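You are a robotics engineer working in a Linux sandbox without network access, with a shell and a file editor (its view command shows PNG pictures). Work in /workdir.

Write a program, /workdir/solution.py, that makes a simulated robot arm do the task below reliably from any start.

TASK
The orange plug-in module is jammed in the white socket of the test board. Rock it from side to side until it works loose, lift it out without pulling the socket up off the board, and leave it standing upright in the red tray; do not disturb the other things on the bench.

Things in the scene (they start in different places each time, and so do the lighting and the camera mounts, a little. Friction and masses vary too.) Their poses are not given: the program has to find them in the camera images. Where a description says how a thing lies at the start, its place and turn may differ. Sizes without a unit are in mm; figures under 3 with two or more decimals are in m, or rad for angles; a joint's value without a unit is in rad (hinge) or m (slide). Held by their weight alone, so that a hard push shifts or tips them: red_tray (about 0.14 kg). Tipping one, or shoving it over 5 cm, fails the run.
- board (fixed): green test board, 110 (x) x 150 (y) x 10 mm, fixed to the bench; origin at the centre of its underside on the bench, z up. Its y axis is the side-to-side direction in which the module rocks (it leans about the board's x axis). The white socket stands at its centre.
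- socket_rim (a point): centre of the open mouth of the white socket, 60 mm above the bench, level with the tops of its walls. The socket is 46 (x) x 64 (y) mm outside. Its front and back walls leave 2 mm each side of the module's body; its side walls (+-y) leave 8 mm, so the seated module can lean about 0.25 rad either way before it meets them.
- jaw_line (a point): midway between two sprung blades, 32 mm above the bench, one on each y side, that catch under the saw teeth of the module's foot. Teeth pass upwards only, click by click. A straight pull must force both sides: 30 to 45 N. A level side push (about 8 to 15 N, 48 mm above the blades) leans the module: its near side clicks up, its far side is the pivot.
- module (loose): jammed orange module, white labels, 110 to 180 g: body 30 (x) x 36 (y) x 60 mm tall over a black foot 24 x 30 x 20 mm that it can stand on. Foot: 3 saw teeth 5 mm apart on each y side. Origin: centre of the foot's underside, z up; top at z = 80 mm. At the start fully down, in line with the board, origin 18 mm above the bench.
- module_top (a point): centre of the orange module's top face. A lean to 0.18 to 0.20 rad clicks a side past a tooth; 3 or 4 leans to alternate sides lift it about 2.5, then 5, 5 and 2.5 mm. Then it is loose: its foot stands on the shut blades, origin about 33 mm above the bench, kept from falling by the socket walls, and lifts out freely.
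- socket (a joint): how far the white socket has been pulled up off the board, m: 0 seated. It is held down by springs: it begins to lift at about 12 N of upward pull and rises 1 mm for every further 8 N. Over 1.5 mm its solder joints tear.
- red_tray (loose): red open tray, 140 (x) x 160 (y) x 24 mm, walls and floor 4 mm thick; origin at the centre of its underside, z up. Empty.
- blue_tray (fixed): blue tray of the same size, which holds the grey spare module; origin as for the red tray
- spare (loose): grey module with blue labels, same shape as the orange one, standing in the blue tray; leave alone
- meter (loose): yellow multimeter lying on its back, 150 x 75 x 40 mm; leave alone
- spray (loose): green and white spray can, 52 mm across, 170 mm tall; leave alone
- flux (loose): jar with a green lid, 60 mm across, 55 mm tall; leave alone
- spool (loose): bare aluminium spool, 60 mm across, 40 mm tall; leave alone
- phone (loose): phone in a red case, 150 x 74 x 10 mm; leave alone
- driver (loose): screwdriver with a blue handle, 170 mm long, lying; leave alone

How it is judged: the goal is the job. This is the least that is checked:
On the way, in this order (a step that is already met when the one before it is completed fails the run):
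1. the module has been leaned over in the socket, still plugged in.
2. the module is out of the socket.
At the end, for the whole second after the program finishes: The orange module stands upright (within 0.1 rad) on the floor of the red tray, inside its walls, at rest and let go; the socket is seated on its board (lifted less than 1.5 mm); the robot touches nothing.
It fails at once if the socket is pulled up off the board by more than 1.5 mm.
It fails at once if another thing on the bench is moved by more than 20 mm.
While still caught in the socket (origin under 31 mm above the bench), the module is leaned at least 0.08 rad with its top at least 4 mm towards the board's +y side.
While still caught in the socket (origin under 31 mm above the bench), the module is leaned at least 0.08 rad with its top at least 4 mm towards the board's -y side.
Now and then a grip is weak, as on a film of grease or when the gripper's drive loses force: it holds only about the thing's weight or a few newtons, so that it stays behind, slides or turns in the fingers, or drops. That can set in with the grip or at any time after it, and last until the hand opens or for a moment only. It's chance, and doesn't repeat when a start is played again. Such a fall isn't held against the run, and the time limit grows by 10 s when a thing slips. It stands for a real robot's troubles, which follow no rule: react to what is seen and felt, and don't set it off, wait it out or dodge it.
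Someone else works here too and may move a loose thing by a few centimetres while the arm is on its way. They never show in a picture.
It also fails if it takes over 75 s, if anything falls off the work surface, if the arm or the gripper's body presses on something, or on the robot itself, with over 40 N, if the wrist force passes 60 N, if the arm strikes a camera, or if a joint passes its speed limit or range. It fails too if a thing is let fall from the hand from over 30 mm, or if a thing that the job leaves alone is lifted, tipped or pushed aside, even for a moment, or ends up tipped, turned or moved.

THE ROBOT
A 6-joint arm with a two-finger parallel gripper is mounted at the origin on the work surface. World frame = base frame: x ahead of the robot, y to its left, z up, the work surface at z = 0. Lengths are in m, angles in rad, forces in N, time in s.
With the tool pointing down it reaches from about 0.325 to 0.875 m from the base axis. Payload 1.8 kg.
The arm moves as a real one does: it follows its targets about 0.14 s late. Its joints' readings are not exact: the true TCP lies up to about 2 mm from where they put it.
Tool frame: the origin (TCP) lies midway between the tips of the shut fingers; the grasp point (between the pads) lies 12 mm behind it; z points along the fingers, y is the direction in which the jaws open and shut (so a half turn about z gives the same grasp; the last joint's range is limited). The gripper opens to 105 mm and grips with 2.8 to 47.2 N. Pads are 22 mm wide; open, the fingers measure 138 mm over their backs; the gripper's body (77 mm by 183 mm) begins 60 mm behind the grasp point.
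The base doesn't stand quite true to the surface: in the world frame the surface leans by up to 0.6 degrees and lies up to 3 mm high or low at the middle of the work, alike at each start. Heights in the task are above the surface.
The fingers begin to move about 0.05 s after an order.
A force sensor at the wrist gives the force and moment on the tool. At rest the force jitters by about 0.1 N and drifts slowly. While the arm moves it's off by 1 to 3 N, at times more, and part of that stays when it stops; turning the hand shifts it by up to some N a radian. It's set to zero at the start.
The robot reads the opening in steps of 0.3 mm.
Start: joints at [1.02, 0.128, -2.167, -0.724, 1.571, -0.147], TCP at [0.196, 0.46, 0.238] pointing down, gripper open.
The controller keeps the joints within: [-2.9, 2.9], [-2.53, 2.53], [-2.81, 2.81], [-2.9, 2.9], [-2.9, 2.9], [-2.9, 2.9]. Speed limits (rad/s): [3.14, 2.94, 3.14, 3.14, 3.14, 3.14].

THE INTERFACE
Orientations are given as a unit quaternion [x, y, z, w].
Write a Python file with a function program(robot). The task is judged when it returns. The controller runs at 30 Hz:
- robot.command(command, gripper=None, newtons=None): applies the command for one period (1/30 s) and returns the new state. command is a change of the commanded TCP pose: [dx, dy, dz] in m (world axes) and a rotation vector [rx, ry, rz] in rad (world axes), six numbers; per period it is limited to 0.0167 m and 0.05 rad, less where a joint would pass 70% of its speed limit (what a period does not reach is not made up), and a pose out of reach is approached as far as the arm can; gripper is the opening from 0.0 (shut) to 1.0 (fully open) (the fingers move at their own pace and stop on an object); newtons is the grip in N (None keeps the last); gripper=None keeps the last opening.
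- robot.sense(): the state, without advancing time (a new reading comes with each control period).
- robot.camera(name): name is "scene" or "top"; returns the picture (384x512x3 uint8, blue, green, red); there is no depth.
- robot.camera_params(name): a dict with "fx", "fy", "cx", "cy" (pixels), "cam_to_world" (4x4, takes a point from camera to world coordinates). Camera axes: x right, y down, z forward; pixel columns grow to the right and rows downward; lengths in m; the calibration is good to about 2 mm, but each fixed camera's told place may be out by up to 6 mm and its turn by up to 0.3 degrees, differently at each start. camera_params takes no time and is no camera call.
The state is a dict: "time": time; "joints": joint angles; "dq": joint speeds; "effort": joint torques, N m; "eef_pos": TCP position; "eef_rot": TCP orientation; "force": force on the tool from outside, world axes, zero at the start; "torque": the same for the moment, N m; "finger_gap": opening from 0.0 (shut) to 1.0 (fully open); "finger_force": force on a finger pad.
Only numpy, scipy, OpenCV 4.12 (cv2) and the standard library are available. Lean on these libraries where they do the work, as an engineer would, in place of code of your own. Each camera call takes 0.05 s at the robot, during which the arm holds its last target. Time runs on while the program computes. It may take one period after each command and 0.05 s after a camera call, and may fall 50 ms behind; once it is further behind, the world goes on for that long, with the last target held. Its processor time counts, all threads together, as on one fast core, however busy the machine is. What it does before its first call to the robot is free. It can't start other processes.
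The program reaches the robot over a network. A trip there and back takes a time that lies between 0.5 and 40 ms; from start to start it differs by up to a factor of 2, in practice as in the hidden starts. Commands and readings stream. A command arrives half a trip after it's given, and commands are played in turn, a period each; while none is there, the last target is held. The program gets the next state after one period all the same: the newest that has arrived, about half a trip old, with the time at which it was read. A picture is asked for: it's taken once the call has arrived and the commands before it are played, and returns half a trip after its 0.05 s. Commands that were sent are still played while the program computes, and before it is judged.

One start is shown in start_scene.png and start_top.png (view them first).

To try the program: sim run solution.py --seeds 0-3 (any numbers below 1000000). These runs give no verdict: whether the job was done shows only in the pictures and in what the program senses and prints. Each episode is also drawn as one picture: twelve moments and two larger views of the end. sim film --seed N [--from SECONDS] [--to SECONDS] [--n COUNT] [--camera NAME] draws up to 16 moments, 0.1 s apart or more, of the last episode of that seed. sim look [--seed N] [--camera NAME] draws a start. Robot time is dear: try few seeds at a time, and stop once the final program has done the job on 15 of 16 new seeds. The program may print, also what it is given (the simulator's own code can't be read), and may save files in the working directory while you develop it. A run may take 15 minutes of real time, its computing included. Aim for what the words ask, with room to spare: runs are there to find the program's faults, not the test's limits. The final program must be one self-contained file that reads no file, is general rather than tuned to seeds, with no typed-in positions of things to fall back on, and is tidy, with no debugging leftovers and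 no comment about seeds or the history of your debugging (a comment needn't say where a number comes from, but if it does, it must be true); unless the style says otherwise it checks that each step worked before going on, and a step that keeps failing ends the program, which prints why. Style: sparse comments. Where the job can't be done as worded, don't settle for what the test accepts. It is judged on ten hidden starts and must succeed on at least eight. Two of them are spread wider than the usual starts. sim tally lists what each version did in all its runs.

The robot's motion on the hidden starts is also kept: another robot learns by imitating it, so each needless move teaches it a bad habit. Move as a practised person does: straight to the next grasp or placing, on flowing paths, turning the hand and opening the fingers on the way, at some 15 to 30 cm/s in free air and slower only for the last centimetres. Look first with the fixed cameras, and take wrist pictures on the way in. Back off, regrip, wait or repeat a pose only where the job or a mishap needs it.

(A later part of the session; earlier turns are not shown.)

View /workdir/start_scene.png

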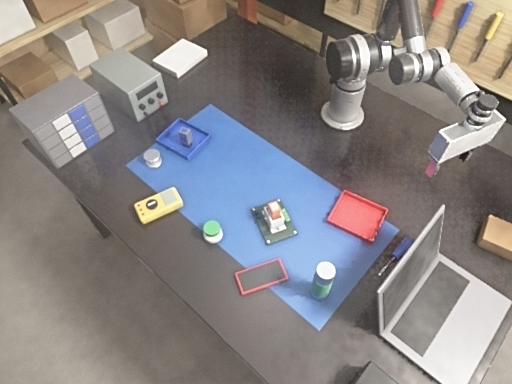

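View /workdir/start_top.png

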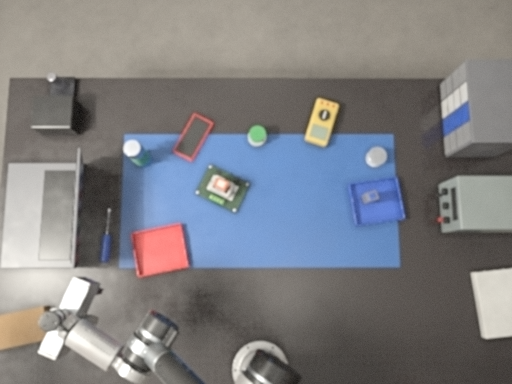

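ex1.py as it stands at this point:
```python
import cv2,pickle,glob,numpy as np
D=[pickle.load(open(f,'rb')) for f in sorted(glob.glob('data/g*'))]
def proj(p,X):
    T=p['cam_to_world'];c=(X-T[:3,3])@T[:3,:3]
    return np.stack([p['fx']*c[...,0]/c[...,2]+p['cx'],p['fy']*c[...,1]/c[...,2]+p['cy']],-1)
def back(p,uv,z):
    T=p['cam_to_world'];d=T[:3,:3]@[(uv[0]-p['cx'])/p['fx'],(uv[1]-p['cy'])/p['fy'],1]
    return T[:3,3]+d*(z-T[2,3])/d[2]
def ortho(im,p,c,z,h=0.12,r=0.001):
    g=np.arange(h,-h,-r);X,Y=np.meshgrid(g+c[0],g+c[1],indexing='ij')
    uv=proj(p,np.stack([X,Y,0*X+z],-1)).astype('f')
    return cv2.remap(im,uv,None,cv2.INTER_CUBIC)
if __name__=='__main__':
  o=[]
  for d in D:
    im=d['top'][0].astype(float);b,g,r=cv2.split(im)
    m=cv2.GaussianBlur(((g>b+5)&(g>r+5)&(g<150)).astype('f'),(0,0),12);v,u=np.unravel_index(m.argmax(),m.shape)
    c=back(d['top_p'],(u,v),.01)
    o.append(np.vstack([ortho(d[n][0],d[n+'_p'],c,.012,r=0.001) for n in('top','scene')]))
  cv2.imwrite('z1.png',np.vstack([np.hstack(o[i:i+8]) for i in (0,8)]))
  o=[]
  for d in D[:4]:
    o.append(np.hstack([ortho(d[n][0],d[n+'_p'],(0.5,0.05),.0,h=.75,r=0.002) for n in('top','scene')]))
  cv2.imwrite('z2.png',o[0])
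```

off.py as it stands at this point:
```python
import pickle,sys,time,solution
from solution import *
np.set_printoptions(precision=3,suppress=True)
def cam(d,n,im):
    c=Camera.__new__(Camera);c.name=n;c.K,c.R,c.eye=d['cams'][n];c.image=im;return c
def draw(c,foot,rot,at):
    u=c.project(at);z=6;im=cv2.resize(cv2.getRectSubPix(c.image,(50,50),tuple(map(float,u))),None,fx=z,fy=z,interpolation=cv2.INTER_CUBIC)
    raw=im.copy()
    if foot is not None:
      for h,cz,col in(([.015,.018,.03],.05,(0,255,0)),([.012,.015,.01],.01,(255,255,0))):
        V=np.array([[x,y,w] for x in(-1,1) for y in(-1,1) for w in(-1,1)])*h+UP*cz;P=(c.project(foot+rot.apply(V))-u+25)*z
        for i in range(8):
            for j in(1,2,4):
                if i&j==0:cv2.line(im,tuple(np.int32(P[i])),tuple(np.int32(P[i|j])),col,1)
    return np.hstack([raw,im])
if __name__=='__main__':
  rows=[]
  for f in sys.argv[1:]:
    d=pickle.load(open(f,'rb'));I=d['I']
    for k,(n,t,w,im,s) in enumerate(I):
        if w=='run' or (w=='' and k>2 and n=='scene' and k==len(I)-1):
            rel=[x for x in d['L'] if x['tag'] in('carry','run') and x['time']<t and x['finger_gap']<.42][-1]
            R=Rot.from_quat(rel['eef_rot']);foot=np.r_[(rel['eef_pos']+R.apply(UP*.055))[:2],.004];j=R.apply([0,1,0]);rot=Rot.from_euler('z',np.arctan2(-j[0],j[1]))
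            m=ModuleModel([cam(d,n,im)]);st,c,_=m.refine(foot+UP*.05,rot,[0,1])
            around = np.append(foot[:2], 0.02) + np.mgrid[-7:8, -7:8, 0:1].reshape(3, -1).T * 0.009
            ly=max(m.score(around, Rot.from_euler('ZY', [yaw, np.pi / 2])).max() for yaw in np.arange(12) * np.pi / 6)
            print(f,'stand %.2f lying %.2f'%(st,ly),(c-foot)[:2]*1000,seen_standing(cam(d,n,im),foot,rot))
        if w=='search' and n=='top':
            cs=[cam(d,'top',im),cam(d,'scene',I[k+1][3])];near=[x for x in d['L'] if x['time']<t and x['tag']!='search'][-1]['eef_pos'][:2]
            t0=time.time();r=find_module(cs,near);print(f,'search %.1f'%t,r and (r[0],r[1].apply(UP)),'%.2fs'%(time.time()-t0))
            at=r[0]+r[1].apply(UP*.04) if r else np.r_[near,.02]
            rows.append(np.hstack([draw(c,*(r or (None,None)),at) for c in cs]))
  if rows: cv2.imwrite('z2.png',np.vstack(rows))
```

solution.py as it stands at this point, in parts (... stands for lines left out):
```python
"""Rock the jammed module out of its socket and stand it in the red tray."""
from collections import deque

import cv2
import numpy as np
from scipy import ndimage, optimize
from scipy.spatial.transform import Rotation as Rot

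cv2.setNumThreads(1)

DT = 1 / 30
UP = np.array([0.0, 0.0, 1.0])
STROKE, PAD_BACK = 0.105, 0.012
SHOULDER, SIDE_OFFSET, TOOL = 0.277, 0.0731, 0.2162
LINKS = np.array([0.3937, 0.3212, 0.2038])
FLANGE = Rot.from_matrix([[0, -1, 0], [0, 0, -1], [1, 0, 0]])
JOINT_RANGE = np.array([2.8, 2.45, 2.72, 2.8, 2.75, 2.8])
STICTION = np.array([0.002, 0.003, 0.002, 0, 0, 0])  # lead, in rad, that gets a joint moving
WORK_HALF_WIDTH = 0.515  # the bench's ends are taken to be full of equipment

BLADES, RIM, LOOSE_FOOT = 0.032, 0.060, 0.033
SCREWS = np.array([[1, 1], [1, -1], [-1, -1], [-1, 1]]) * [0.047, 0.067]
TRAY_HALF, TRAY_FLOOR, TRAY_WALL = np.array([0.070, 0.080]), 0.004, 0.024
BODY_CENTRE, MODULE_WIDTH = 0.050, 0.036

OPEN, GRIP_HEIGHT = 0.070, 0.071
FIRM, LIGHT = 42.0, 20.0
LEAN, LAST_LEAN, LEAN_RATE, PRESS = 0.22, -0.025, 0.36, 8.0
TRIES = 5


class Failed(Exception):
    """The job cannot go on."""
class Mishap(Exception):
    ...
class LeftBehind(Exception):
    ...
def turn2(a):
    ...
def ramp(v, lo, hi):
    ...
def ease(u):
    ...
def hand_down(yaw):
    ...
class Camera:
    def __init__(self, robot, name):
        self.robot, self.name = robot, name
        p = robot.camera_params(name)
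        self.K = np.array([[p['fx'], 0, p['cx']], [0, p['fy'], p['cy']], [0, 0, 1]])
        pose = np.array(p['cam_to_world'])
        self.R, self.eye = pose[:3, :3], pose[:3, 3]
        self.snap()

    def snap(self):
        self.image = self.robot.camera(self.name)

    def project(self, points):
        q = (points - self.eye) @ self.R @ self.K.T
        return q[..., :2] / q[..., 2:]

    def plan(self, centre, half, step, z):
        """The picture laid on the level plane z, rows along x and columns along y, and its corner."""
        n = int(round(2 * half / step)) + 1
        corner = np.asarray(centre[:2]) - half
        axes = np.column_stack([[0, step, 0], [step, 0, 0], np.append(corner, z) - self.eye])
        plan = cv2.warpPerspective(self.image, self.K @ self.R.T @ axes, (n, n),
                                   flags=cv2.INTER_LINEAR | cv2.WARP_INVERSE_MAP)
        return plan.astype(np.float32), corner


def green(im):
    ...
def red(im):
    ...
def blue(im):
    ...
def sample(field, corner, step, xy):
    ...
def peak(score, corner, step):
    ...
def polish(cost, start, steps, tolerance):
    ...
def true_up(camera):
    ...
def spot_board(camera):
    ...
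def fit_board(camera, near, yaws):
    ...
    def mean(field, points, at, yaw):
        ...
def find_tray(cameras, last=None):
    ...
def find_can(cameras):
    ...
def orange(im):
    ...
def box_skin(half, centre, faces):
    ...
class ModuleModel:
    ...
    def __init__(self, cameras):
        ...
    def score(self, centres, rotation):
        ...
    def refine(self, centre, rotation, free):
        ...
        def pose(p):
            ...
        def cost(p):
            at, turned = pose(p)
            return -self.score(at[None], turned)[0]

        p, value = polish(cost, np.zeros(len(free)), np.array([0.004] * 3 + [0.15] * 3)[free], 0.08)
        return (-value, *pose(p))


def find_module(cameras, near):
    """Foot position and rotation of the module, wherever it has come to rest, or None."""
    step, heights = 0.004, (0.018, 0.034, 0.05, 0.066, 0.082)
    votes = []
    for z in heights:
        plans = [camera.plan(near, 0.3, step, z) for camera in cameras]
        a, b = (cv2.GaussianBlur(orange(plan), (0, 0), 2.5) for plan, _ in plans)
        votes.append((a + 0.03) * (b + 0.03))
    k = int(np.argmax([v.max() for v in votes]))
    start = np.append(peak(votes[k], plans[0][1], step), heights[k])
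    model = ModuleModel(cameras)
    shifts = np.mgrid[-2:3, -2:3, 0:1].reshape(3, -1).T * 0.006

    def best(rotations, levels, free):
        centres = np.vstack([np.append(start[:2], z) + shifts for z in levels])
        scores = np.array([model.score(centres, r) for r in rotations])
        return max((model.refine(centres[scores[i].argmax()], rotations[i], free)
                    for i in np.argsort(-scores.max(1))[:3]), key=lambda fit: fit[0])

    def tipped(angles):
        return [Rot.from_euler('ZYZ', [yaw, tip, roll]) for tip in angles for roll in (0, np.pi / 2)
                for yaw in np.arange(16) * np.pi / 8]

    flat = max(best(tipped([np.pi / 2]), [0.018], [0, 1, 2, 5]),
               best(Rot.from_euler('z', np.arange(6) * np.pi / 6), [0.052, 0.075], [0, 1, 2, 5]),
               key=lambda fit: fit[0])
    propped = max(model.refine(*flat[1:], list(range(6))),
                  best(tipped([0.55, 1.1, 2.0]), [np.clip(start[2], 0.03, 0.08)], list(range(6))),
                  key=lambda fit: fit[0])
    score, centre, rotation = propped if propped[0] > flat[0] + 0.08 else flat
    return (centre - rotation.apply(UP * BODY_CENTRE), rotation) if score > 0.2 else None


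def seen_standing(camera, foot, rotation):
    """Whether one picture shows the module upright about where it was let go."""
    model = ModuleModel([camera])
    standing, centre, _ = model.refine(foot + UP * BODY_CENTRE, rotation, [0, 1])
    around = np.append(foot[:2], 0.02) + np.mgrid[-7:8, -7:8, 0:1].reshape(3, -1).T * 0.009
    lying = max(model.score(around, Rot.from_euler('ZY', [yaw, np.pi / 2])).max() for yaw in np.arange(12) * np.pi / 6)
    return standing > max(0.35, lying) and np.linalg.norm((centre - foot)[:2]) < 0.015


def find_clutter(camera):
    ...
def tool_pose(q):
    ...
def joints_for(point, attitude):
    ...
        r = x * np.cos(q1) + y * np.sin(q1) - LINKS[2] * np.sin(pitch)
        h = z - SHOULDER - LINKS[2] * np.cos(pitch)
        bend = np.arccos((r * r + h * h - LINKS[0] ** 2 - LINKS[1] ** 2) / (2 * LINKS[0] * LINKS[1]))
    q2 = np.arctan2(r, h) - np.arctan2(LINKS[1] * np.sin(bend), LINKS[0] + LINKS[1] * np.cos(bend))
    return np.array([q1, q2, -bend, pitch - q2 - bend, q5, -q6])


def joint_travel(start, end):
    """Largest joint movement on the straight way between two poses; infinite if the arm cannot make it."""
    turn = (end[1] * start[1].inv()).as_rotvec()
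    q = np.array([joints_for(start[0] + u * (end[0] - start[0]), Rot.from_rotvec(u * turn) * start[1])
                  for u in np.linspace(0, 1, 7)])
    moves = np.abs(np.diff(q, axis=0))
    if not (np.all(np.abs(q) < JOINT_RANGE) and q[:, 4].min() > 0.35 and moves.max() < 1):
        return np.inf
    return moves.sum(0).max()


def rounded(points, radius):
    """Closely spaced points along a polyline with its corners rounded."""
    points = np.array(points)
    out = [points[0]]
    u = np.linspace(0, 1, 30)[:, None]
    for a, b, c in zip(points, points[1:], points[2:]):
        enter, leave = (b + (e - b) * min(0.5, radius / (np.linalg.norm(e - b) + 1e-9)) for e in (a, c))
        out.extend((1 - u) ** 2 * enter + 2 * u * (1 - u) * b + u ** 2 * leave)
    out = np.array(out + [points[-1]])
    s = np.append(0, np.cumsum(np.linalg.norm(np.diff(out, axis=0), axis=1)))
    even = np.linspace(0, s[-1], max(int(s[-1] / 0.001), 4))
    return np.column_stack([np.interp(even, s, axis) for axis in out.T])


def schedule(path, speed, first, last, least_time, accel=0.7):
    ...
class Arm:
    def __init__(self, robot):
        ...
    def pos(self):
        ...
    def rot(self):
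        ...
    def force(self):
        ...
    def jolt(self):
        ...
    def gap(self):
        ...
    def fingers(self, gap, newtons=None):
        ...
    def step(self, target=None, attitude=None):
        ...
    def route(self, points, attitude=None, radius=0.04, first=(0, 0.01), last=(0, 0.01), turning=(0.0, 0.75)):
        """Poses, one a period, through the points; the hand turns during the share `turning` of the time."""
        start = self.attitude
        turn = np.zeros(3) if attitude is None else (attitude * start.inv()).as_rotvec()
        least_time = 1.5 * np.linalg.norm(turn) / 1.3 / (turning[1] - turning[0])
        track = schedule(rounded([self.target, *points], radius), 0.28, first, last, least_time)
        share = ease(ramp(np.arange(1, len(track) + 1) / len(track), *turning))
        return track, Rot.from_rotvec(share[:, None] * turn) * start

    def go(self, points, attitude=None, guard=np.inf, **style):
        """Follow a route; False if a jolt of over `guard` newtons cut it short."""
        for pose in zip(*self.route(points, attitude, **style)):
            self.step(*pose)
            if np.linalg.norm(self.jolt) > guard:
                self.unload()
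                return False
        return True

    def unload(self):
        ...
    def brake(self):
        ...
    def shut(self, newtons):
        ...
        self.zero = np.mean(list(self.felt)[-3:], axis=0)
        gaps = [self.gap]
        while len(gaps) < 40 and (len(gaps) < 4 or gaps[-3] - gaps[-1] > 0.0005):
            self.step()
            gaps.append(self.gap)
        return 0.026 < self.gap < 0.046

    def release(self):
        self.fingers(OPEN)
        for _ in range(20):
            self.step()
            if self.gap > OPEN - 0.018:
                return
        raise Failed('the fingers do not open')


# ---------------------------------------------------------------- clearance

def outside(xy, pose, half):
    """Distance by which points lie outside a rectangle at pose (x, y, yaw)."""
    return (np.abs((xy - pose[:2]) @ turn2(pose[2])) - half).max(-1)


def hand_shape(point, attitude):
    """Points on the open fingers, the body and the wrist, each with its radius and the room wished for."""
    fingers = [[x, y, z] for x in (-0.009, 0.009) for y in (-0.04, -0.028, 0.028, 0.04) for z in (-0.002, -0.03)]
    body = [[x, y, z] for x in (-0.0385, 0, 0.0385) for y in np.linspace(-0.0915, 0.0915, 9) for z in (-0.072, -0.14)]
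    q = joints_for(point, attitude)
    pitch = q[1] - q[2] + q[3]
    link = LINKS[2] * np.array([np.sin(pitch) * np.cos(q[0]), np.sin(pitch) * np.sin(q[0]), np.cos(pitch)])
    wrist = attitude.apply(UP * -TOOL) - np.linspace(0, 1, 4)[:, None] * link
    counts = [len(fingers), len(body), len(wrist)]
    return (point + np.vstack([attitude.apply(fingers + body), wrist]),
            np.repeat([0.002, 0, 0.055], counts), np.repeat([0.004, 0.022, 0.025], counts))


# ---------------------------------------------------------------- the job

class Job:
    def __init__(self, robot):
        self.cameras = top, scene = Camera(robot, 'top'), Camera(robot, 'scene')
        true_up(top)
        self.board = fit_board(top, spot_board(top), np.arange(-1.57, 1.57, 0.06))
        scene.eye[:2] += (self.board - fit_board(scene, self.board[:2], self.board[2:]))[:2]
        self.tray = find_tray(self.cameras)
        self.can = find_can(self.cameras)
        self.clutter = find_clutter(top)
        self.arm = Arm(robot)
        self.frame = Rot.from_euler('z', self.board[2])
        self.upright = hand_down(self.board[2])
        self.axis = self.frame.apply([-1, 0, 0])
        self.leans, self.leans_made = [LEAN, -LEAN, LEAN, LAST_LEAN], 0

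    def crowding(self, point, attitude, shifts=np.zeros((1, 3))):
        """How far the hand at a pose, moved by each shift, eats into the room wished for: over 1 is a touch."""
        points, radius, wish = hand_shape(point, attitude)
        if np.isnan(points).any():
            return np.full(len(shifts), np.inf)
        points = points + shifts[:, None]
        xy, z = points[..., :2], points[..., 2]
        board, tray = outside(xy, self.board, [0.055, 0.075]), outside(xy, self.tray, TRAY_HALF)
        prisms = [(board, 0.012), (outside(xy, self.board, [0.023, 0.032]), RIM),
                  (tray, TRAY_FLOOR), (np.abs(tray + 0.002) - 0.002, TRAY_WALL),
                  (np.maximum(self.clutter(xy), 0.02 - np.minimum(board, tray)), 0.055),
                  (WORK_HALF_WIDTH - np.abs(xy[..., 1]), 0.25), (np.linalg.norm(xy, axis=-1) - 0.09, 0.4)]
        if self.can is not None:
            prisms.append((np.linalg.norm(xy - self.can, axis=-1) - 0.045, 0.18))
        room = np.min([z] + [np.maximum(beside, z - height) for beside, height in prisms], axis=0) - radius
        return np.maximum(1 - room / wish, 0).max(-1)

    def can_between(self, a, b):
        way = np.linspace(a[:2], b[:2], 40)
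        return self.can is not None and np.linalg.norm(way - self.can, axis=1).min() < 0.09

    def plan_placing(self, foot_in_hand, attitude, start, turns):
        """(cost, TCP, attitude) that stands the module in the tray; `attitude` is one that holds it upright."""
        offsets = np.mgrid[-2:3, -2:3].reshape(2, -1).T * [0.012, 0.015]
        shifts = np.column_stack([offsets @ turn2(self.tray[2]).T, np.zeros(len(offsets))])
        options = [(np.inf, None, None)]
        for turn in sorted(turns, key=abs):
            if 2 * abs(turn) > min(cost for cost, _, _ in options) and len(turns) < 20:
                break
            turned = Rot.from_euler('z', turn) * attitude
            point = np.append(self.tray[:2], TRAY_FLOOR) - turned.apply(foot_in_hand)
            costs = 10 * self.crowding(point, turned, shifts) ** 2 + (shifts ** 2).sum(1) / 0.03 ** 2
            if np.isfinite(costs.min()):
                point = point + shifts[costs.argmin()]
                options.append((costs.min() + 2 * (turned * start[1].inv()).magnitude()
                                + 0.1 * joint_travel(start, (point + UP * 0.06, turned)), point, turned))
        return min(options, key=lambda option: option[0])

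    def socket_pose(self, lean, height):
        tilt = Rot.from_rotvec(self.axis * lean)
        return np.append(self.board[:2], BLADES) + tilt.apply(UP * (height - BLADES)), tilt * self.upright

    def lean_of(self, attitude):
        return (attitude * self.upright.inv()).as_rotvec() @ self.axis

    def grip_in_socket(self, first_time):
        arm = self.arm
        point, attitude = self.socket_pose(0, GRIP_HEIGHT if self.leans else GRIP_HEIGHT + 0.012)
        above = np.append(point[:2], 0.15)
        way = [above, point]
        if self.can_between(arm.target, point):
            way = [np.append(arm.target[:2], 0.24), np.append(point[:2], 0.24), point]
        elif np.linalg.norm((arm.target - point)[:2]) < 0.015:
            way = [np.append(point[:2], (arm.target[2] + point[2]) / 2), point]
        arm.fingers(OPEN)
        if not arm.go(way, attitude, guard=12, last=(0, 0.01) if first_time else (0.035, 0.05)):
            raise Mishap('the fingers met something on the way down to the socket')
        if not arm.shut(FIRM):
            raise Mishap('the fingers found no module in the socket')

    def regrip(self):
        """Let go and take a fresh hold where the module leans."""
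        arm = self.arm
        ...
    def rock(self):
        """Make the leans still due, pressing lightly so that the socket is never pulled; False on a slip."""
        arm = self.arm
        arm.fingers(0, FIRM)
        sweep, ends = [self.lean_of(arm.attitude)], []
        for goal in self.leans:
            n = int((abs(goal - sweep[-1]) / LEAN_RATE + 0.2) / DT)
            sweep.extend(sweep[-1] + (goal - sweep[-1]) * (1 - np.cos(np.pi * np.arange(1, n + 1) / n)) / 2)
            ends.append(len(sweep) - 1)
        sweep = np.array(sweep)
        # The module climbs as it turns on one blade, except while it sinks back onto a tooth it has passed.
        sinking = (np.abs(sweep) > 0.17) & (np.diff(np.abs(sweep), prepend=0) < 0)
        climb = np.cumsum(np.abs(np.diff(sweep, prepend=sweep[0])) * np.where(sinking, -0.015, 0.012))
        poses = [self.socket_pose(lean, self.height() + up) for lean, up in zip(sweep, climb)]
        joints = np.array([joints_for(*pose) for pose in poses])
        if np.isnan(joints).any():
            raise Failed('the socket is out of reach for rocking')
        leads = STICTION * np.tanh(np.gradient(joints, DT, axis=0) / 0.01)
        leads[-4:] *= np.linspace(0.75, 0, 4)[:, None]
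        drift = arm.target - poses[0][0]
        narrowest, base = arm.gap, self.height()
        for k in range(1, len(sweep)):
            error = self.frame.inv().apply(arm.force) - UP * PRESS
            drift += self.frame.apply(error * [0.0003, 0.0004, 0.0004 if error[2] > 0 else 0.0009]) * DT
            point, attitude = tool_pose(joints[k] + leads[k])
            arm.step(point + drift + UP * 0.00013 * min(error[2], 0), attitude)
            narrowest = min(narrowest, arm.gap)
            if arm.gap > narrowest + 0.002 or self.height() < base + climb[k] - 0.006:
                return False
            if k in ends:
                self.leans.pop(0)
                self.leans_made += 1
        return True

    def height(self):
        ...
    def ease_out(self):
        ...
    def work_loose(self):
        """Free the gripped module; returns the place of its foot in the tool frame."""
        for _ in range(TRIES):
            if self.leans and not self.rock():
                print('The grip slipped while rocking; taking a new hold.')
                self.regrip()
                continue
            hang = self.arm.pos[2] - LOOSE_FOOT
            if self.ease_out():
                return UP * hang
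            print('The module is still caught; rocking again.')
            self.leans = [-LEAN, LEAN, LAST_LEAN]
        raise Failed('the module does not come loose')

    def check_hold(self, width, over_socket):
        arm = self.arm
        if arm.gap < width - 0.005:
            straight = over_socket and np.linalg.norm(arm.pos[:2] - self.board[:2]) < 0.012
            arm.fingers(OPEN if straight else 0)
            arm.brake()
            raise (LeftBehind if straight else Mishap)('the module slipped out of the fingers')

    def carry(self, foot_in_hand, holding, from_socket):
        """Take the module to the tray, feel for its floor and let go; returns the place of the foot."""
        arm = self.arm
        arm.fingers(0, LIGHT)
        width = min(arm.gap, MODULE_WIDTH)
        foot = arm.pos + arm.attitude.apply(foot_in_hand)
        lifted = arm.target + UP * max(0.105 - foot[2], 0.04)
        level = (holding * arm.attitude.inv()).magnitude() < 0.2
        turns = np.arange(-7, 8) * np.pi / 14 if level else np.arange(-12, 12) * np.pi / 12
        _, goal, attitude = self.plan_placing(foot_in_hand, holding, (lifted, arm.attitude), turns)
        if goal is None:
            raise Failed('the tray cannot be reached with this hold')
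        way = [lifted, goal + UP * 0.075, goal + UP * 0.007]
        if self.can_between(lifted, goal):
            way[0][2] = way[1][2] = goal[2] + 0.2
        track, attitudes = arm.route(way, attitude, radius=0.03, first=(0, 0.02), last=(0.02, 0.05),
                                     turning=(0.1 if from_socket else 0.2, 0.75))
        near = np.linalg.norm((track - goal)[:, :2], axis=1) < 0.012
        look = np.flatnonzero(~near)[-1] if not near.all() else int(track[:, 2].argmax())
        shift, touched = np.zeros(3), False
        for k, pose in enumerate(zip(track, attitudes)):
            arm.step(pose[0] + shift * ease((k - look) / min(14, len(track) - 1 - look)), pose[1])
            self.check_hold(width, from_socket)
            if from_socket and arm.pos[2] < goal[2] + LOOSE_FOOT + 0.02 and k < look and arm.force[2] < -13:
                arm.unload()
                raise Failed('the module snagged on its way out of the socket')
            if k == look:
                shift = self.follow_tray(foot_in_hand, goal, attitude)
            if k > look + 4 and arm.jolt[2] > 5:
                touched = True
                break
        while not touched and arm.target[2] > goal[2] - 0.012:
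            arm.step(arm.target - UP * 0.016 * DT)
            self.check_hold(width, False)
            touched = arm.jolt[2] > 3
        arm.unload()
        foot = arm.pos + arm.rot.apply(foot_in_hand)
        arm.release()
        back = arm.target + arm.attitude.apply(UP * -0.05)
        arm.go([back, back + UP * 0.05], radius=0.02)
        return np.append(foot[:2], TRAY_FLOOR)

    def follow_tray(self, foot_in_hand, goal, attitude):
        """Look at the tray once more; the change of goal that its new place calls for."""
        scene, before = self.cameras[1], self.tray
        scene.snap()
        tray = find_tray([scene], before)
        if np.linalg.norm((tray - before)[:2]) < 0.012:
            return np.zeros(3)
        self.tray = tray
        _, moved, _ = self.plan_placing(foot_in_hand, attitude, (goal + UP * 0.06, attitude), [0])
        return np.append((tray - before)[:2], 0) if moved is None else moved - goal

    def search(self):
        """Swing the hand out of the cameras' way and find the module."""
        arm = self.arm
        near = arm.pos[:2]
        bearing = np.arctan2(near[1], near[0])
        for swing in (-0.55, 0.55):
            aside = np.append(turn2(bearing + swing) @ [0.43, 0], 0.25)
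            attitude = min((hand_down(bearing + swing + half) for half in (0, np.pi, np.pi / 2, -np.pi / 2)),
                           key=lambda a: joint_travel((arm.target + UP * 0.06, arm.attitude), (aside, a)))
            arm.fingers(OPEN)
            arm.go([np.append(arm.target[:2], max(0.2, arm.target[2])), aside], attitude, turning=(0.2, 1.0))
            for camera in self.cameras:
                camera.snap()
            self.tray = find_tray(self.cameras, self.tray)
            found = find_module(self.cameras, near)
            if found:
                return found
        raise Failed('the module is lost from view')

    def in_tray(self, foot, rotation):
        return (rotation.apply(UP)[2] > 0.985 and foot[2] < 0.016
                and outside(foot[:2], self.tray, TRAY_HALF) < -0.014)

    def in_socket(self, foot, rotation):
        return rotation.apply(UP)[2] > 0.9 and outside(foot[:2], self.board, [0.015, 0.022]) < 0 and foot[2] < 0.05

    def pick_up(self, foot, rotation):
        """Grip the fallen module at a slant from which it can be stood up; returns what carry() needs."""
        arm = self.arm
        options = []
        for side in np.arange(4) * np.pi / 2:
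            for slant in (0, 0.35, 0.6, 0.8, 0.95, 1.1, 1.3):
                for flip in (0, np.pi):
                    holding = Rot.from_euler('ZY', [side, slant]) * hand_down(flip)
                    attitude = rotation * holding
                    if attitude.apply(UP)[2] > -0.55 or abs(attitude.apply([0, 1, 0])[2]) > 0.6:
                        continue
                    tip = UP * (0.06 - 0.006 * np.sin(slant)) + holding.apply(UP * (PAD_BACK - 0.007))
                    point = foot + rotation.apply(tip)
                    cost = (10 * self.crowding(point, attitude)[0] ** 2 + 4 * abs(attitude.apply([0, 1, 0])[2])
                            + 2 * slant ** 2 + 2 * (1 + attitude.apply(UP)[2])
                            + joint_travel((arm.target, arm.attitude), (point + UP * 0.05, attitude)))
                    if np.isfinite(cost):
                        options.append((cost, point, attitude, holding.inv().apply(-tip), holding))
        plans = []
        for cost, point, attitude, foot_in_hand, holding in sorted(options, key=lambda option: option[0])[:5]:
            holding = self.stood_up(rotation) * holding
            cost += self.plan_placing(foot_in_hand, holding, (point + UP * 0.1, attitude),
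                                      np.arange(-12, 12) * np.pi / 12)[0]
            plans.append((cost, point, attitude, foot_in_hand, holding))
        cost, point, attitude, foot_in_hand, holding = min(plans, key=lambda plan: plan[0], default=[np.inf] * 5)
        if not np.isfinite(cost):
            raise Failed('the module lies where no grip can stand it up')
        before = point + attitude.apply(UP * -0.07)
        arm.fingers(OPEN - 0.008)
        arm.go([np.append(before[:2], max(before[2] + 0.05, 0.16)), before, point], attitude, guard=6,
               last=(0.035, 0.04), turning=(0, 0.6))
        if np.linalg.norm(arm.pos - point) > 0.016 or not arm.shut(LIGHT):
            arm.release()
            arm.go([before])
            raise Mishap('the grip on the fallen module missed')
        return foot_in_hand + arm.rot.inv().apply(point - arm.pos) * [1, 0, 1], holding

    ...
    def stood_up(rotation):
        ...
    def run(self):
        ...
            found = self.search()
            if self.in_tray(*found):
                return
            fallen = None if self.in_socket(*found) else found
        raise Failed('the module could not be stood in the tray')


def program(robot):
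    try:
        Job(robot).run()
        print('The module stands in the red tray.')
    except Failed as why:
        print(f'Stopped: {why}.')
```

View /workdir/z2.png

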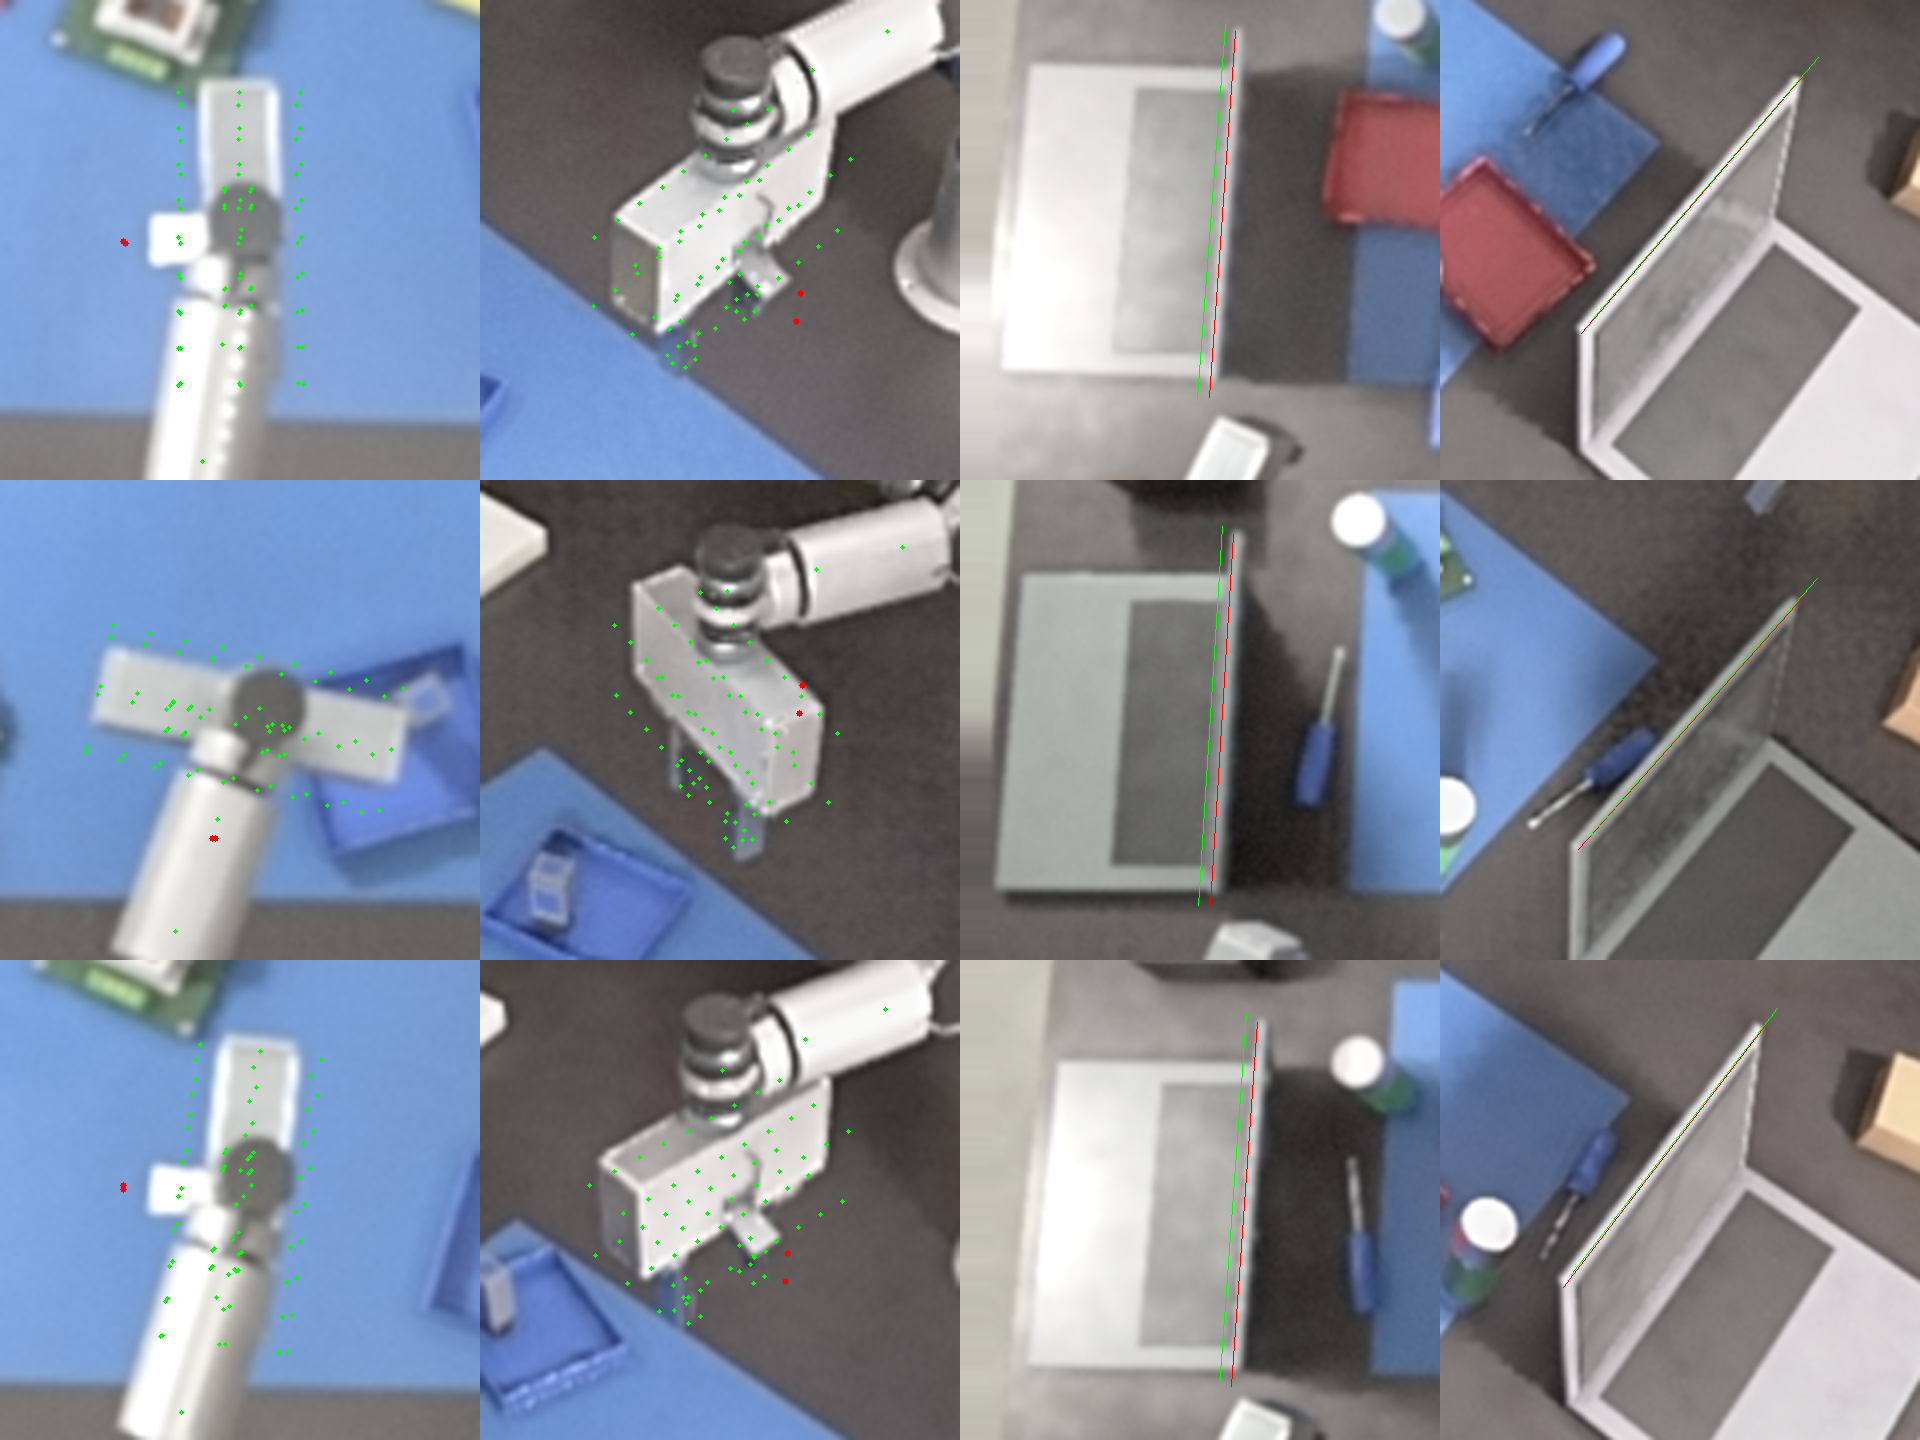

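```bash
cd /workdir; python3 - <<'E'
s=open('solution.py').read()
def rep(a,b,n=1):
    global s
    assert s.count(a)>=1,a
    s=s.replace(a,b)
def between(a,b,new):
    global s
    i=s.index(a);j=s.index(b,i);s=s[:i]+new+s[j:]
rep("FIRM, LIGHT = 42.0, 20.0","FIRM, LIGHT = 42.0, 16.0")
rep("OPEN, GRIP_HEIGHT = 0.070, 0.071","OPEN, NARROW, WIDE, GRIP_HEIGHT = 0.070, 0.056, 0.090, 0.071")
rep("TRIES = 5","TRIES = 6")
rep('''        self.snap()

    def snap''','''        self.snap()
        self.first_image = self.image

    def snap''')
rep('''    def plan(self, centre, half, step, z):''','''    def plan(self, centre, half, step, z, image=None):''')
rep('''cv2.warpPerspective(self.image, self.K @ self.R.T @ axes, (n, n),''','''cv2.warpPerspective(self.image if image is None else image, self.K @ self.R.T @ axes, (n, n),''')
between("def find_module","    model = ModuleModel(cameras)",'''def find_module(cameras, near, socket):
    """Foot position and rotation of the module, wherever it has come to rest, or None."""
    step, heights = 0.004, (0.018, 0.034, 0.05, 0.066, 0.082)
    blobs = []
    for camera in cameras:
        # What was orange from the start is something else, except at the socket.
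        other = cv2.dilate(orange(np.float32(camera.first_image)), np.ones((5, 5)))
        cv2.circle(other, np.int32(camera.project(np.append(socket[:2], 0.07))).tolist(), 18, 0, -1)
        blobs.append(orange(np.float32(camera.image)) * (1 - other))
    votes = []
    for z in heights:
        plans = [camera.plan(near, 0.3, step, z, blob) for camera, blob in zip(cameras, blobs)]
        a, b = (cv2.GaussianBlur(plan, (0, 0), 2.5) for plan, _ in plans)
        votes.append((a + 0.03) * (b + 0.03))
    k = int(np.argmax([v.max() for v in votes]))
    start = np.append(peak(votes[k], plans[0][1], step), heights[k])
''')
rep("standing > max(0.35, lying) and np.linalg.norm((centre - foot)[:2]) < 0.015","standing > max(0.3, 0.75 * lying) and np.linalg.norm((centre - foot)[:2]) < 0.016")
between("def joint_travel","def rounded",'''def poses_between(start, end, n=7):
    turn = (end[1] * start[1].inv()).as_rotvec()
    return [(start[0] + u * (end[0] - start[0]), Rot.from_rotvec(u * turn) * start[1]) for u in np.linspace(0, 1, n)]


def joint_travel(start, end):
    """Largest joint movement on the straight way between two poses; infinite if the arm cannot make it."""
    q = np.array([joints_for(*pose) for pose in poses_between(start, end)])
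    moves = np.abs(np.diff(q, axis=0))
    if not (np.all(np.abs(q) < JOINT_RANGE) and q[:, 4].min() > 0.35 and moves.max() < 1):
        return np.inf
    return moves.sum(0).max()


''')
between("        least_time = 1.5","    def go(",'''        least_time = 1.5 * np.linalg.norm(turn) / 1.3 / (turning[1] - turning[0])
        path = rounded([self.target, *points], radius)
        for _ in range(3):
            track = schedule(path, 0.28, first, last, least_time)
            share = ease(ramp(np.arange(1, len(track) + 1) / len(track), *turning))
            attitudes = Rot.from_rotvec(share[:, None] * turn) * start
            joints = np.array([joints_for(*pose) for pose in zip(track[::3], attitudes[::3])])
            rate = np.nan_to_num(np.abs(np.diff(joints, axis=0))).max(initial=0) / (3 * DT)
            if rate < 1.8:
                break
            least_time = len(track) * DT * min(rate / 1.6, 1.5)
        return track, attitudes

''')
between("    def release(self):","# ------",'''    def release(self, gap=OPEN):
        self.fingers(gap)
        for _ in range(20):
            self.step()
            if self.gap > 0.05:
                return
        raise Failed('the fingers do not open')


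''')
between("def hand_shape","    q = joints_for",'''def hand_shape(point, attitude):
    """Points on the parted fingers, the body and the wrist, each with its radius and the room wished for."""
    fingers = [[x, side * (NARROW / 2 + y), z] for x in (-0.009, 0, 0.009) for side in (-1, 1)
               for y, z in ((0, -0.002), (0.005, -0.002), (0.011, -0.002), (0.015, -0.03))]
    body = [[x, y, z] for x in (-0.028, 0.028) for y in np.linspace(-0.092, 0.092, 9) for z in (-0.072, -0.155)]
    body += [[-0.06, y, z] for y in (-0.016, 0.016) for z in (-0.068, -0.1)]
''')
rep("np.repeat([0.004, 0.022, 0.025], counts))","np.repeat([0.004, 0.022, 0.025], counts), len(fingers))")
rep("self.leans, self.leans_made = [LEAN, -LEAN, LEAN, LAST_LEAN], 0\n","self.leans, self.leans_made = [LEAN, -LEAN, LEAN, LAST_LEAN], 0\n        self.bumps = []\n")
between("    def crowding","    def socket_pose",'''    def crowding(self, point, attitude, shifts=np.zeros((1, 3))):
        """Cost of the hand's nearness to things at a pose moved by each shift; infinite if its body touches."""
        points, radius, wish, fingers = hand_shape(point, attitude)
        if np.isnan(points).any():
            return np.full(len(shifts), np.inf)
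        points = points + shifts[:, None]
        xy, z = points[..., :2], points[..., 2]
        board, tray = outside(xy, self.board, [0.055, 0.075]), outside(xy, self.tray, TRAY_HALF)
        prisms = [(board, 0.012), (outside(xy, self.board, [0.023, 0.032]), RIM),
                  (tray, TRAY_FLOOR), (np.abs(tray + 0.002) - 0.002, TRAY_WALL),
                  (np.maximum(self.clutter(xy), 0.02 - np.minimum(board, tray)), 0.055),
                  (WORK_HALF_WIDTH - np.abs(xy[..., 1]), 0.24), (np.linalg.norm(xy, axis=-1) - 0.08, 0.4)]
        prisms += [(np.linalg.norm(xy - bump[:2], axis=-1) - 0.008, bump[2]) for bump in self.bumps]
        if self.can is not None:
            prisms.append((np.linalg.norm(xy - self.can, axis=-1) - 0.04, 0.175))
        room = np.min([z] + [np.maximum(beside, z - height) for beside, height in prisms], axis=0) - radius
        cost = 10 * np.maximum(1 - room / wish, 0).max(-1) ** 2
        return np.where(room[:, fingers:].min(-1) > 0, cost, np.inf)

    def way_cost(self, start, end):
        """Cost of going straight from one pose to another; infinite if it is barred."""
        travel = joint_travel(start, end)
        if np.isinf(travel):
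            return travel
        return 0.5 * travel + max(self.crowding(*pose)[0] for pose in poses_between(start, end)[1:])

    def can_between(self, a, b):
        way = np.linspace(a[:2], b[:2], 40)
        return self.can is not None and np.linalg.norm(way - self.can, axis=1).min() < 0.09

    def plan_placing(self, hold, start, turns=None):
        """(cost, TCP, attitude) for setting the module down in the tray, coming from the pose `start`."""
        offsets = np.mgrid[-2:3, -2:3].reshape(2, -1).T * [0.012, 0.015] * hold.leeway
        shifts = np.column_stack([offsets @ turn2(self.tray[2]).T, np.zeros(len(offsets))])
        attitudes = Rot.from_euler('z', hold.turns if turns is None else turns) * hold.attitude
        efforts = 2 * (attitudes * start[1].inv()).magnitude()
        best = (np.inf, None, None)
        for k in np.argsort(efforts):
            if efforts[k] >= best[0]:
                break
            attitude = attitudes[int(k)]
            point = np.append(self.tray[:2], TRAY_FLOOR) - attitude.apply(hold.base)
            costs = (efforts[k] + (shifts ** 2).sum(1) / 0.03 ** 2 + self.crowding(point, attitude, shifts)
                     + self.crowding(point + attitude.apply(UP * -0.05), attitude, shifts))
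            if costs.min() < best[0]:
                point = point + shifts[costs.argmin()]
                above = np.append(point[:2], self.cruise(point, start[0], hold))
                cost = costs.min() + self.way_cost((np.append(start[0][:2], max(start[0][2], above[2])), start[1]),
                                                   (above, attitude))
                if cost < best[0] and np.isfinite(joint_travel((above, attitude), (point, attitude))):
                    best = (cost, point, attitude)
        return best

    def cruise(self, goal, start, hold):
        """Height of the TCP on arriving over the goal."""
        return goal[2] + (0.2 if self.can_between(start, goal) else hold.headroom)

''')
rep('''class Job:
''','''class Hold(NamedTuple):
    base: np.ndarray  # point of the module that is to meet the tray's floor, in the tool frame
    attitude: Rot  # an attitude of the hand for setting it down
    turns: np.ndarray = np.arange(-12, 12) * np.pi / 12  # turns about the vertical allowed from that attitude
    headroom: float = 0.075
    leeway: float = 1.0
    standing: bool = True


class Job:
''')
rep("from collections import deque\n","from collections import deque\nfrom itertools import product\nfrom typing import NamedTuple\n")
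between("        arm.fingers(OPEN)\n        if not arm.go(way","            raise Mishap('the fingers met",'''        arm.fingers(OPEN if first_time else WIDE)
        if not arm.go(way, attitude, guard=12 if first_time else 7, last=(0, 0.01) if first_time else (0.028, 0.022)):
''')
rep('''        narrowest, base = arm.gap, self.height()
''','''        narrowest = arm.gap
        lowest = self.height() + np.minimum(climb, max(0.0125 - 0.005 * self.leans_made, 0)) - 0.006
''')
rep("self.height() < base + climb[k] - 0.006","self.height() < lowest[k]")
rep('''"""Free the gripped module; returns the place of its foot in the tool frame."""''','''"""Free the gripped module; returns how it is held."""''')
rep("return UP * hang","return Hold(UP * hang, self.upright)")
rep("arm.fingers(OPEN if straight else 0)","arm.fingers(WIDE if straight else 0)")
between("    def carry(","        near = np.linalg.norm((track",'''    def carry(self, hold, from_socket):
        """Take the module to the tray, feel for its floor and let go; returns where it was set down."""
        arm = self.arm
        arm.fingers(0, LIGHT)
        width, start = min(arm.gap, MODULE_WIDTH), arm.target
        lifted = start + UP * (0.066 if from_socket else 0.1)
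        _, goal, attitude = self.plan_placing(hold, (lifted, arm.attitude))
        if goal is None:
            raise Failed('there is no room for the hand at the tray')
        above = np.append(goal[:2], self.cruise(goal, start, hold))
        lifted[2] = max(lifted[2], above[2])
        track, attitudes = arm.route([lifted, above, goal + UP * 0.007], attitude, radius=0.03, first=(0, 0.02),
                                     last=(0.02, 0.04), turning=(0.22, 0.7))
''')
rep("arm.pos[2] < goal[2] + LOOSE_FOOT + 0.02 and k < look and arm.force[2] < -13","arm.pos[2] < start[2] + 0.02 and k < look and arm.force[2] < -16")
rep("self.follow_tray(foot_in_hand, goal, attitude)","self.follow_tray(hold, goal, attitude)")
rep("arm.rot.apply(foot_in_hand)\n        arm.release()","arm.rot.apply(hold.base)\n        arm.release(OPEN if from_socket else NARROW)")
rep("def follow_tray(self, foot_in_hand, goal, attitude)","def follow_tray(self, hold, goal, attitude)")
rep("self.plan_placing(foot_in_hand, attitude, (goal + UP * 0.06, attitude), [0])","self.plan_placing(hold._replace(attitude=attitude), (goal, attitude), [0])")
rep("find_module(self.cameras, near)","find_module(self.cameras, near, self.board)")
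rep('''            attitude = min((hand_down(bearing + swing + half) for half in (0, np.pi, np.pi / 2, -np.pi / 2)),
                           key=lambda a: joint_travel((arm.target + UP * 0.06, arm.attitude), (aside, a)))
''','''            raised = np.append(arm.target[:2], max(0.2, arm.target[2]))
            attitude = min((hand_down(yaw) for yaw in np.arange(12) * np.pi / 6),
                           key=lambda a: self.way_cost((raised, arm.attitude), (aside, a))
                           + (a * arm.attitude.inv()).magnitude())
''')
rep("arm.go([np.append(arm.target[:2], max(0.2, arm.target[2])), aside], attitude","arm.go([raised, aside], attitude")
rep("aside = np.append(turn2(bearing + swing) @ [0.43, 0], 0.25)","aside = np.append(turn2(bearing + swing) @ [0.45, 0], 0.25)")
between("    def pick_up","def program",'''    def grips_on(self, foot, rotation):
        """(cost, TCP, attitude, approach) of the grips that can be taken on the fallen module, best first."""
        arm, grips = self.arm, []
        for side, slant, flip in product(np.arange(4) * np.pi / 2, (0, 0.35, 0.6, 0.8, 1.0, 1.2, 1.57, 2.0, 2.4),
                                         (0, np.pi)):
            attitude = rotation * Rot.from_euler('ZY', [side, slant]) * hand_down(flip)
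            jaws, pointing = attitude.apply([[0, 1, 0], UP])
            if pointing[2] > -0.55 or abs(jaws[2]) > 0.6:
                continue
            along = np.array([0.064, 0.056, 0.046, 0.036] if slant > 0.5 else [0.064])
            depth, along = (a.ravel() for a in np.meshgrid([PAD_BACK, 0.006, 0], along))
            shifts = rotation.apply(along[:, None] * UP) + depth[:, None] * pointing
            costs = self.crowding(foot, attitude, shifts) + 60 * np.abs(along - 0.056) + 150 * (PAD_BACK - depth)
            point = foot + shifts[costs.argmin()]
            before = point - 0.06 * pointing
            above = np.append(before[:2], max(before[2] + 0.05, 0.2))
            cost = costs.min() + 4 * abs(jaws[2]) + 2 * (1 + pointing[2]) + self.crowding(before, attitude)[0]
            if np.isfinite(cost) and np.isfinite(joint_travel((above, attitude), (point, attitude))):
                cost += self.way_cost((arm.target, arm.attitude), (above, attitude))
                grips.append((cost, point, attitude, [above, before, point]))
        return sorted((grip for grip in grips if np.isfinite(grip[0])), key=lambda grip: grip[0])

    def holds_for(self, foot, rotation, point, attitude):
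        """(penalty, hold): stand the module up or, failing that, lay it in the tray with its top to the middle."""
        axis = rotation.apply(UP)
        if axis @ attitude.apply(UP) < -0.3:
            stand = Rot.align_vectors([UP], [axis])[0]
            yield 0, Hold(attitude.inv().apply(foot - point), stand * attitude, headroom=0.13)
        if abs(axis[2]) < 0.9:
            jaws, inward = attitude.apply([0, 1, 0]), np.array([0, -np.sign(self.tray[1]), 0])
            lay = min((Rot.align_vectors([inward, [sign, 0, 0]], [axis, jaws])[0] for sign in (1, -1)),
                      key=lambda r: (r * attitude).apply(UP)[2])
            belly = foot + 0.04 * axis - lay.inv().apply(UP * 0.017)
            yield 25, Hold(attitude.inv().apply(belly - point), lay * attitude, np.array([-0.4, 0, 0.4]), 0.15, 0.3,
                           False)

    def pick_up(self, foot, rotation):
        """Grip the fallen module at a slant from which it can be set down; returns how it is held."""
        arm, best = self.arm, (np.inf,)
        for cost, point, attitude, way in self.grips_on(foot, rotation):
            for penalty, hold in self.holds_for(foot, rotation, point, attitude):
                if cost + penalty < best[0]:
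                    total = cost + penalty + self.plan_placing(hold, (point + UP * 0.1, attitude))[0]
                    best = min(best, (total, point, attitude, way, hold), key=lambda plan: plan[0])
        if np.isinf(best[0]):
            raise Failed('the module lies where the hand cannot get at it')
        _, point, attitude, way, hold = best
        arm.fingers(NARROW)
        clear = arm.go(way, attitude, guard=6, last=(0.038, 0.018), turning=(0, 0.4))
        short = point - arm.pos
        if not clear:
            self.bumps += [arm.pos + attitude.apply([0, y * (NARROW / 2 + 0.005), 0]) + UP * 0.003 for y in (-1, 1)]
            arm.go([arm.target + UP * 0.002])
        if np.linalg.norm(short) > 0.012 or not arm.shut(LIGHT):
            arm.release(NARROW)
            arm.go([way[1]])
            raise Mishap('the grip on the fallen module missed')
        self.bumps = []
        return hold._replace(base=hold.base + arm.rot.inv().apply(point - arm.pos) * [1, 0, 1])

    def stands_at(self, foot):
        scene = self.cameras[1]
        scene.snap()
        self.tray = find_tray([scene], self.tray)
        jaws = self.arm.attitude.apply([0, 1, 0])
        rotation = Rot.from_euler('z', np.arctan2(-jaws[0], jaws[1]))
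        return self.in_tray(foot, rotation) and seen_standing(scene, foot, rotation)

    def run(self):
        fallen = None
        for attempt in range(TRIES):
            try:
                if fallen:
                    hold = self.pick_up(*fallen)
                else:
                    self.grip_in_socket(attempt == 0)
                    hold = self.work_loose()
                foot = self.carry(hold, not fallen)
                if hold.standing and self.stands_at(foot):
                    return
                print('The module is not yet seen standing in the tray; looking closer.')
            except LeftBehind:
                print('The module stayed in the socket; gripping again.')
                continue
            except Mishap as what:
                print(f'Mishap: {what}.')
            found = self.search()
            if self.in_tray(*found):
                return
            fallen = None if self.in_socket(*found) else found
        raise Failed('the module could not be stood in the tray')


''')
open('solution.py','w').write(s)
o=open('off.py').read().replace("c.image=im;","c.image=im;c.first_image=[x[3] for x in d['I'] if x[0]==n][0];").replace("find_module(cs,near)","find_module(cs,near,d['board'])").replace("w=='run' or (w=='' and k>2 and n=='scene' and k==len(I)-1)","w in('run','stands_at') and 'logs/c' in f or w=='stands_at'")
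open('off.py','w').write(o)
E
cat > plantest.py <<'E'
from solution import *
from ex1 import D
import time,collections,sys
np.set_printoptions(precision=3,suppress=True)
class R:
    def __init__(s,d):s.d=d
    def camera(s,n):return s.d[n][0]
    def camera_params(s,n):return s.d[n+'_p']
    def sense(s):return s.d['s']
class Stop(Exception):pass
rng=np.random.default_rng(0);C=collections.Counter();T=[]
for d in D:
    j=Job(R(d));t=time.time()
    c,g,a=j.plan_placing(Hold(UP*.054,j.upright),(np.r_[j.board[:2],.158],j.upright));t=time.time()-t
    print(j.tray,'off',(g[:2]-j.tray[:2]),'turn %.2f cost %.2f %.3fs'%((a*j.upright.inv()).as_rotvec()[2],c,t),end=' ')
    for k in range(6):
        u=rng.uniform(.3,1.05);xy=j.board[:2]*(1-u)+u*j.tray[:2]+rng.normal(0,.015,2);rot=Rot.from_euler('ZY',[rng.uniform(0,6.28),np.pi/2])
        z=.017+.004*(outside(xy,j.tray,TRAY_HALF)<0)
        if abs(outside(xy,j.tray,TRAY_HALF))<.035 or outside(xy,j.board,[.055,.075])<.03: continue
        foot=np.r_[xy,z]-rot.apply(UP*.04);b=np.arctan2(xy[1],xy[0])-.55
        j.arm.target=np.r_[turn2(b)@[.45,0],.25];j.arm.attitude=hand_down(j.board[2])
        def go(*a,**k):
            f=sys._getframe(1).f_locals;raise Stop(f['best'][0],f['hold'].standing)
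        j.arm.go=go;t=time.time()
        try:j.pick_up(foot,rot)
        except Stop as e:r='stand' if e.args[1] else 'lay';print(r,round(e.args[0]),end=', ')
        except Failed:r='fail';print(r,end=', ')
        C[r]+=1;T.append(time.time()-t)
    print()
print(C,max(T))
E
python3 plantest.py; python3 off.py logs/d_* logs/c_*
```

```text
[0.564 0.376 0.03 ] off [0. 0.] turn 0.00 cost 0.32 0.004s stand 7, stand 8, stand 24, stand 7, 
[ 0.436 -0.26  -0.27 ] off [0. 0.] turn 0.00 cost 0.25 0.004s stand 8, stand 6, 
[ 0.444 -0.384 -0.17 ] off [0. 0.] turn 0.00 cost 0.41 0.004s stand 8, stand 6, stand 6, stand 5, stand 6, stand 6, 
[ 0.508 -0.3   -0.17 ] off [0. 0.] turn 0.00 cost 0.27 0.005s stand 6, stand 6, stand 8, stand 6, 
[0.62  0.284 0.03 ] off [0. 0.] turn 0.00 cost 0.21 0.004s stand 9, stand 8, stand 7, stand 9, 
[ 0.392 -0.392  0.03 ] off [0. 0.] turn 0.00 cost 0.33 0.004s stand 7, lay 32, stand 6, stand 8, 
[ 0.364 -0.204  0.23 ] off [0. 0.] turn 0.00 cost 0.36 0.005s stand 6, stand 6, stand 6, lay 26, lay 26, 
[ 0.44 -0.44 -0.17] off [0.003 0.015] turn 0.79 cost 2.73 0.029s fail, stand 7, stand 8, stand 7, 
[ 0.46  0.22 -0.17] off [0. 0.] turn 0.00 cost 0.27 0.005s 
[ 0.304 -0.372 -0.27 ] off [0. 0.] turn 0.00 cost 0.47 0.005s stand 7, stand 6, stand 6, 
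[ 0.552  0.404 -0.07 ] off [-0.001 -0.015] turn 0.00 cost 0.50 0.005s lay 30, lay 28, stand 8, stand 7, stand 7, 
[0.4  0.4  0.03] off [0. 0.] turn 0.00 cost 0.70 0.009s stand 6, stand 6, stand 6, 
[0.616 0.22  0.03 ] off [0. 0.] turn 0.00 cost 0.33 0.005s stand 6, stand 6, 
[0.552 0.248 0.23 ] off [0. 0.] turn 0.00 cost 0.23 0.005s 
[ 0.4    0.424 -0.27 ] off [-0.008 -0.029] turn -0.00 cost 1.51 0.013s stand 6, stand 9, stand 6, stand 7, 
[0.5  0.32 0.23] off [0. 0.] turn 0.00 cost 0.35 0.005s stand 7, stand 6, stand 6, stand 7, 
Counter({'stand': 48, 'lay': 5, 'fail': 1}) 0.27525854110717773
logs/d_416_160.pkl search 11.5 (array([0.506, 0.165, 0.018]), array([-0.359, -0.933,  0.   ])) 0.26s
logs/d_514_-106.pkl search 13.4 (array([0.417, 0.368, 0.021]), array([0.387, 0.922, 0.   ])) 0.27s
logs/d_514_-106.pkl search 21.9 (array([0.417, 0.368, 0.021]), array([0.381, 0.925, 0.   ])) 0.30s
logs/d_514_-106.pkl search 28.2 (array([0.417, 0.368, 0.021]), array([0.392, 0.92 , 0.   ])) 0.26s
logs/d_533_-13.pkl search 12.9 (array([0.557, 0.232, 0.01 ]), array([ 0.817, -0.236,  0.526])) 0.27s
logs/d_639_81.pkl search 12.8 (array([0.577, 0.334, 0.021]), array([0.181, 0.983, 0.   ])) 0.31s
logs/c_509_108.pkl stand 1.14 lying 1.24 [ 2.537 -6.658] True
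logs/c_509_108.pkl search 15.3 (array([ 0.459, -0.415,  0.009]), array([0., 0., 1.])) 0.29s
logs/c_555_-56.pkl stand 0.78 lying 0.62 [-1.776  2.807] True
logs/c_555_-56.pkl search 14.9 (array([0.461, 0.223, 0.004]), array([0., 0., 1.])) 0.25s
logs/c_593_97.pkl stand 0.98 lying 1.12 [-3.908 -0.785] True
logs/c_627_15.pkl stand 1.39 lying 1.32 [ 2.199 -0.139] True
logs/c_637_4.pkl stand 1.05 lying 1.07 [-2.226 -2.493] True
logs/c_672_8.pkl stand 0.72 lying 0.51 [-3.507 -2.127] True
logs/c_672_8.pkl search 15.4 (array([0.62 , 0.268, 0.009]), array([0., 0., 1.])) 0.26s
logs/c_672_8.pkl search 17.9 (array([0.62 , 0.268, 0.009]), array([0., 0., 1.])) 0.26s
```

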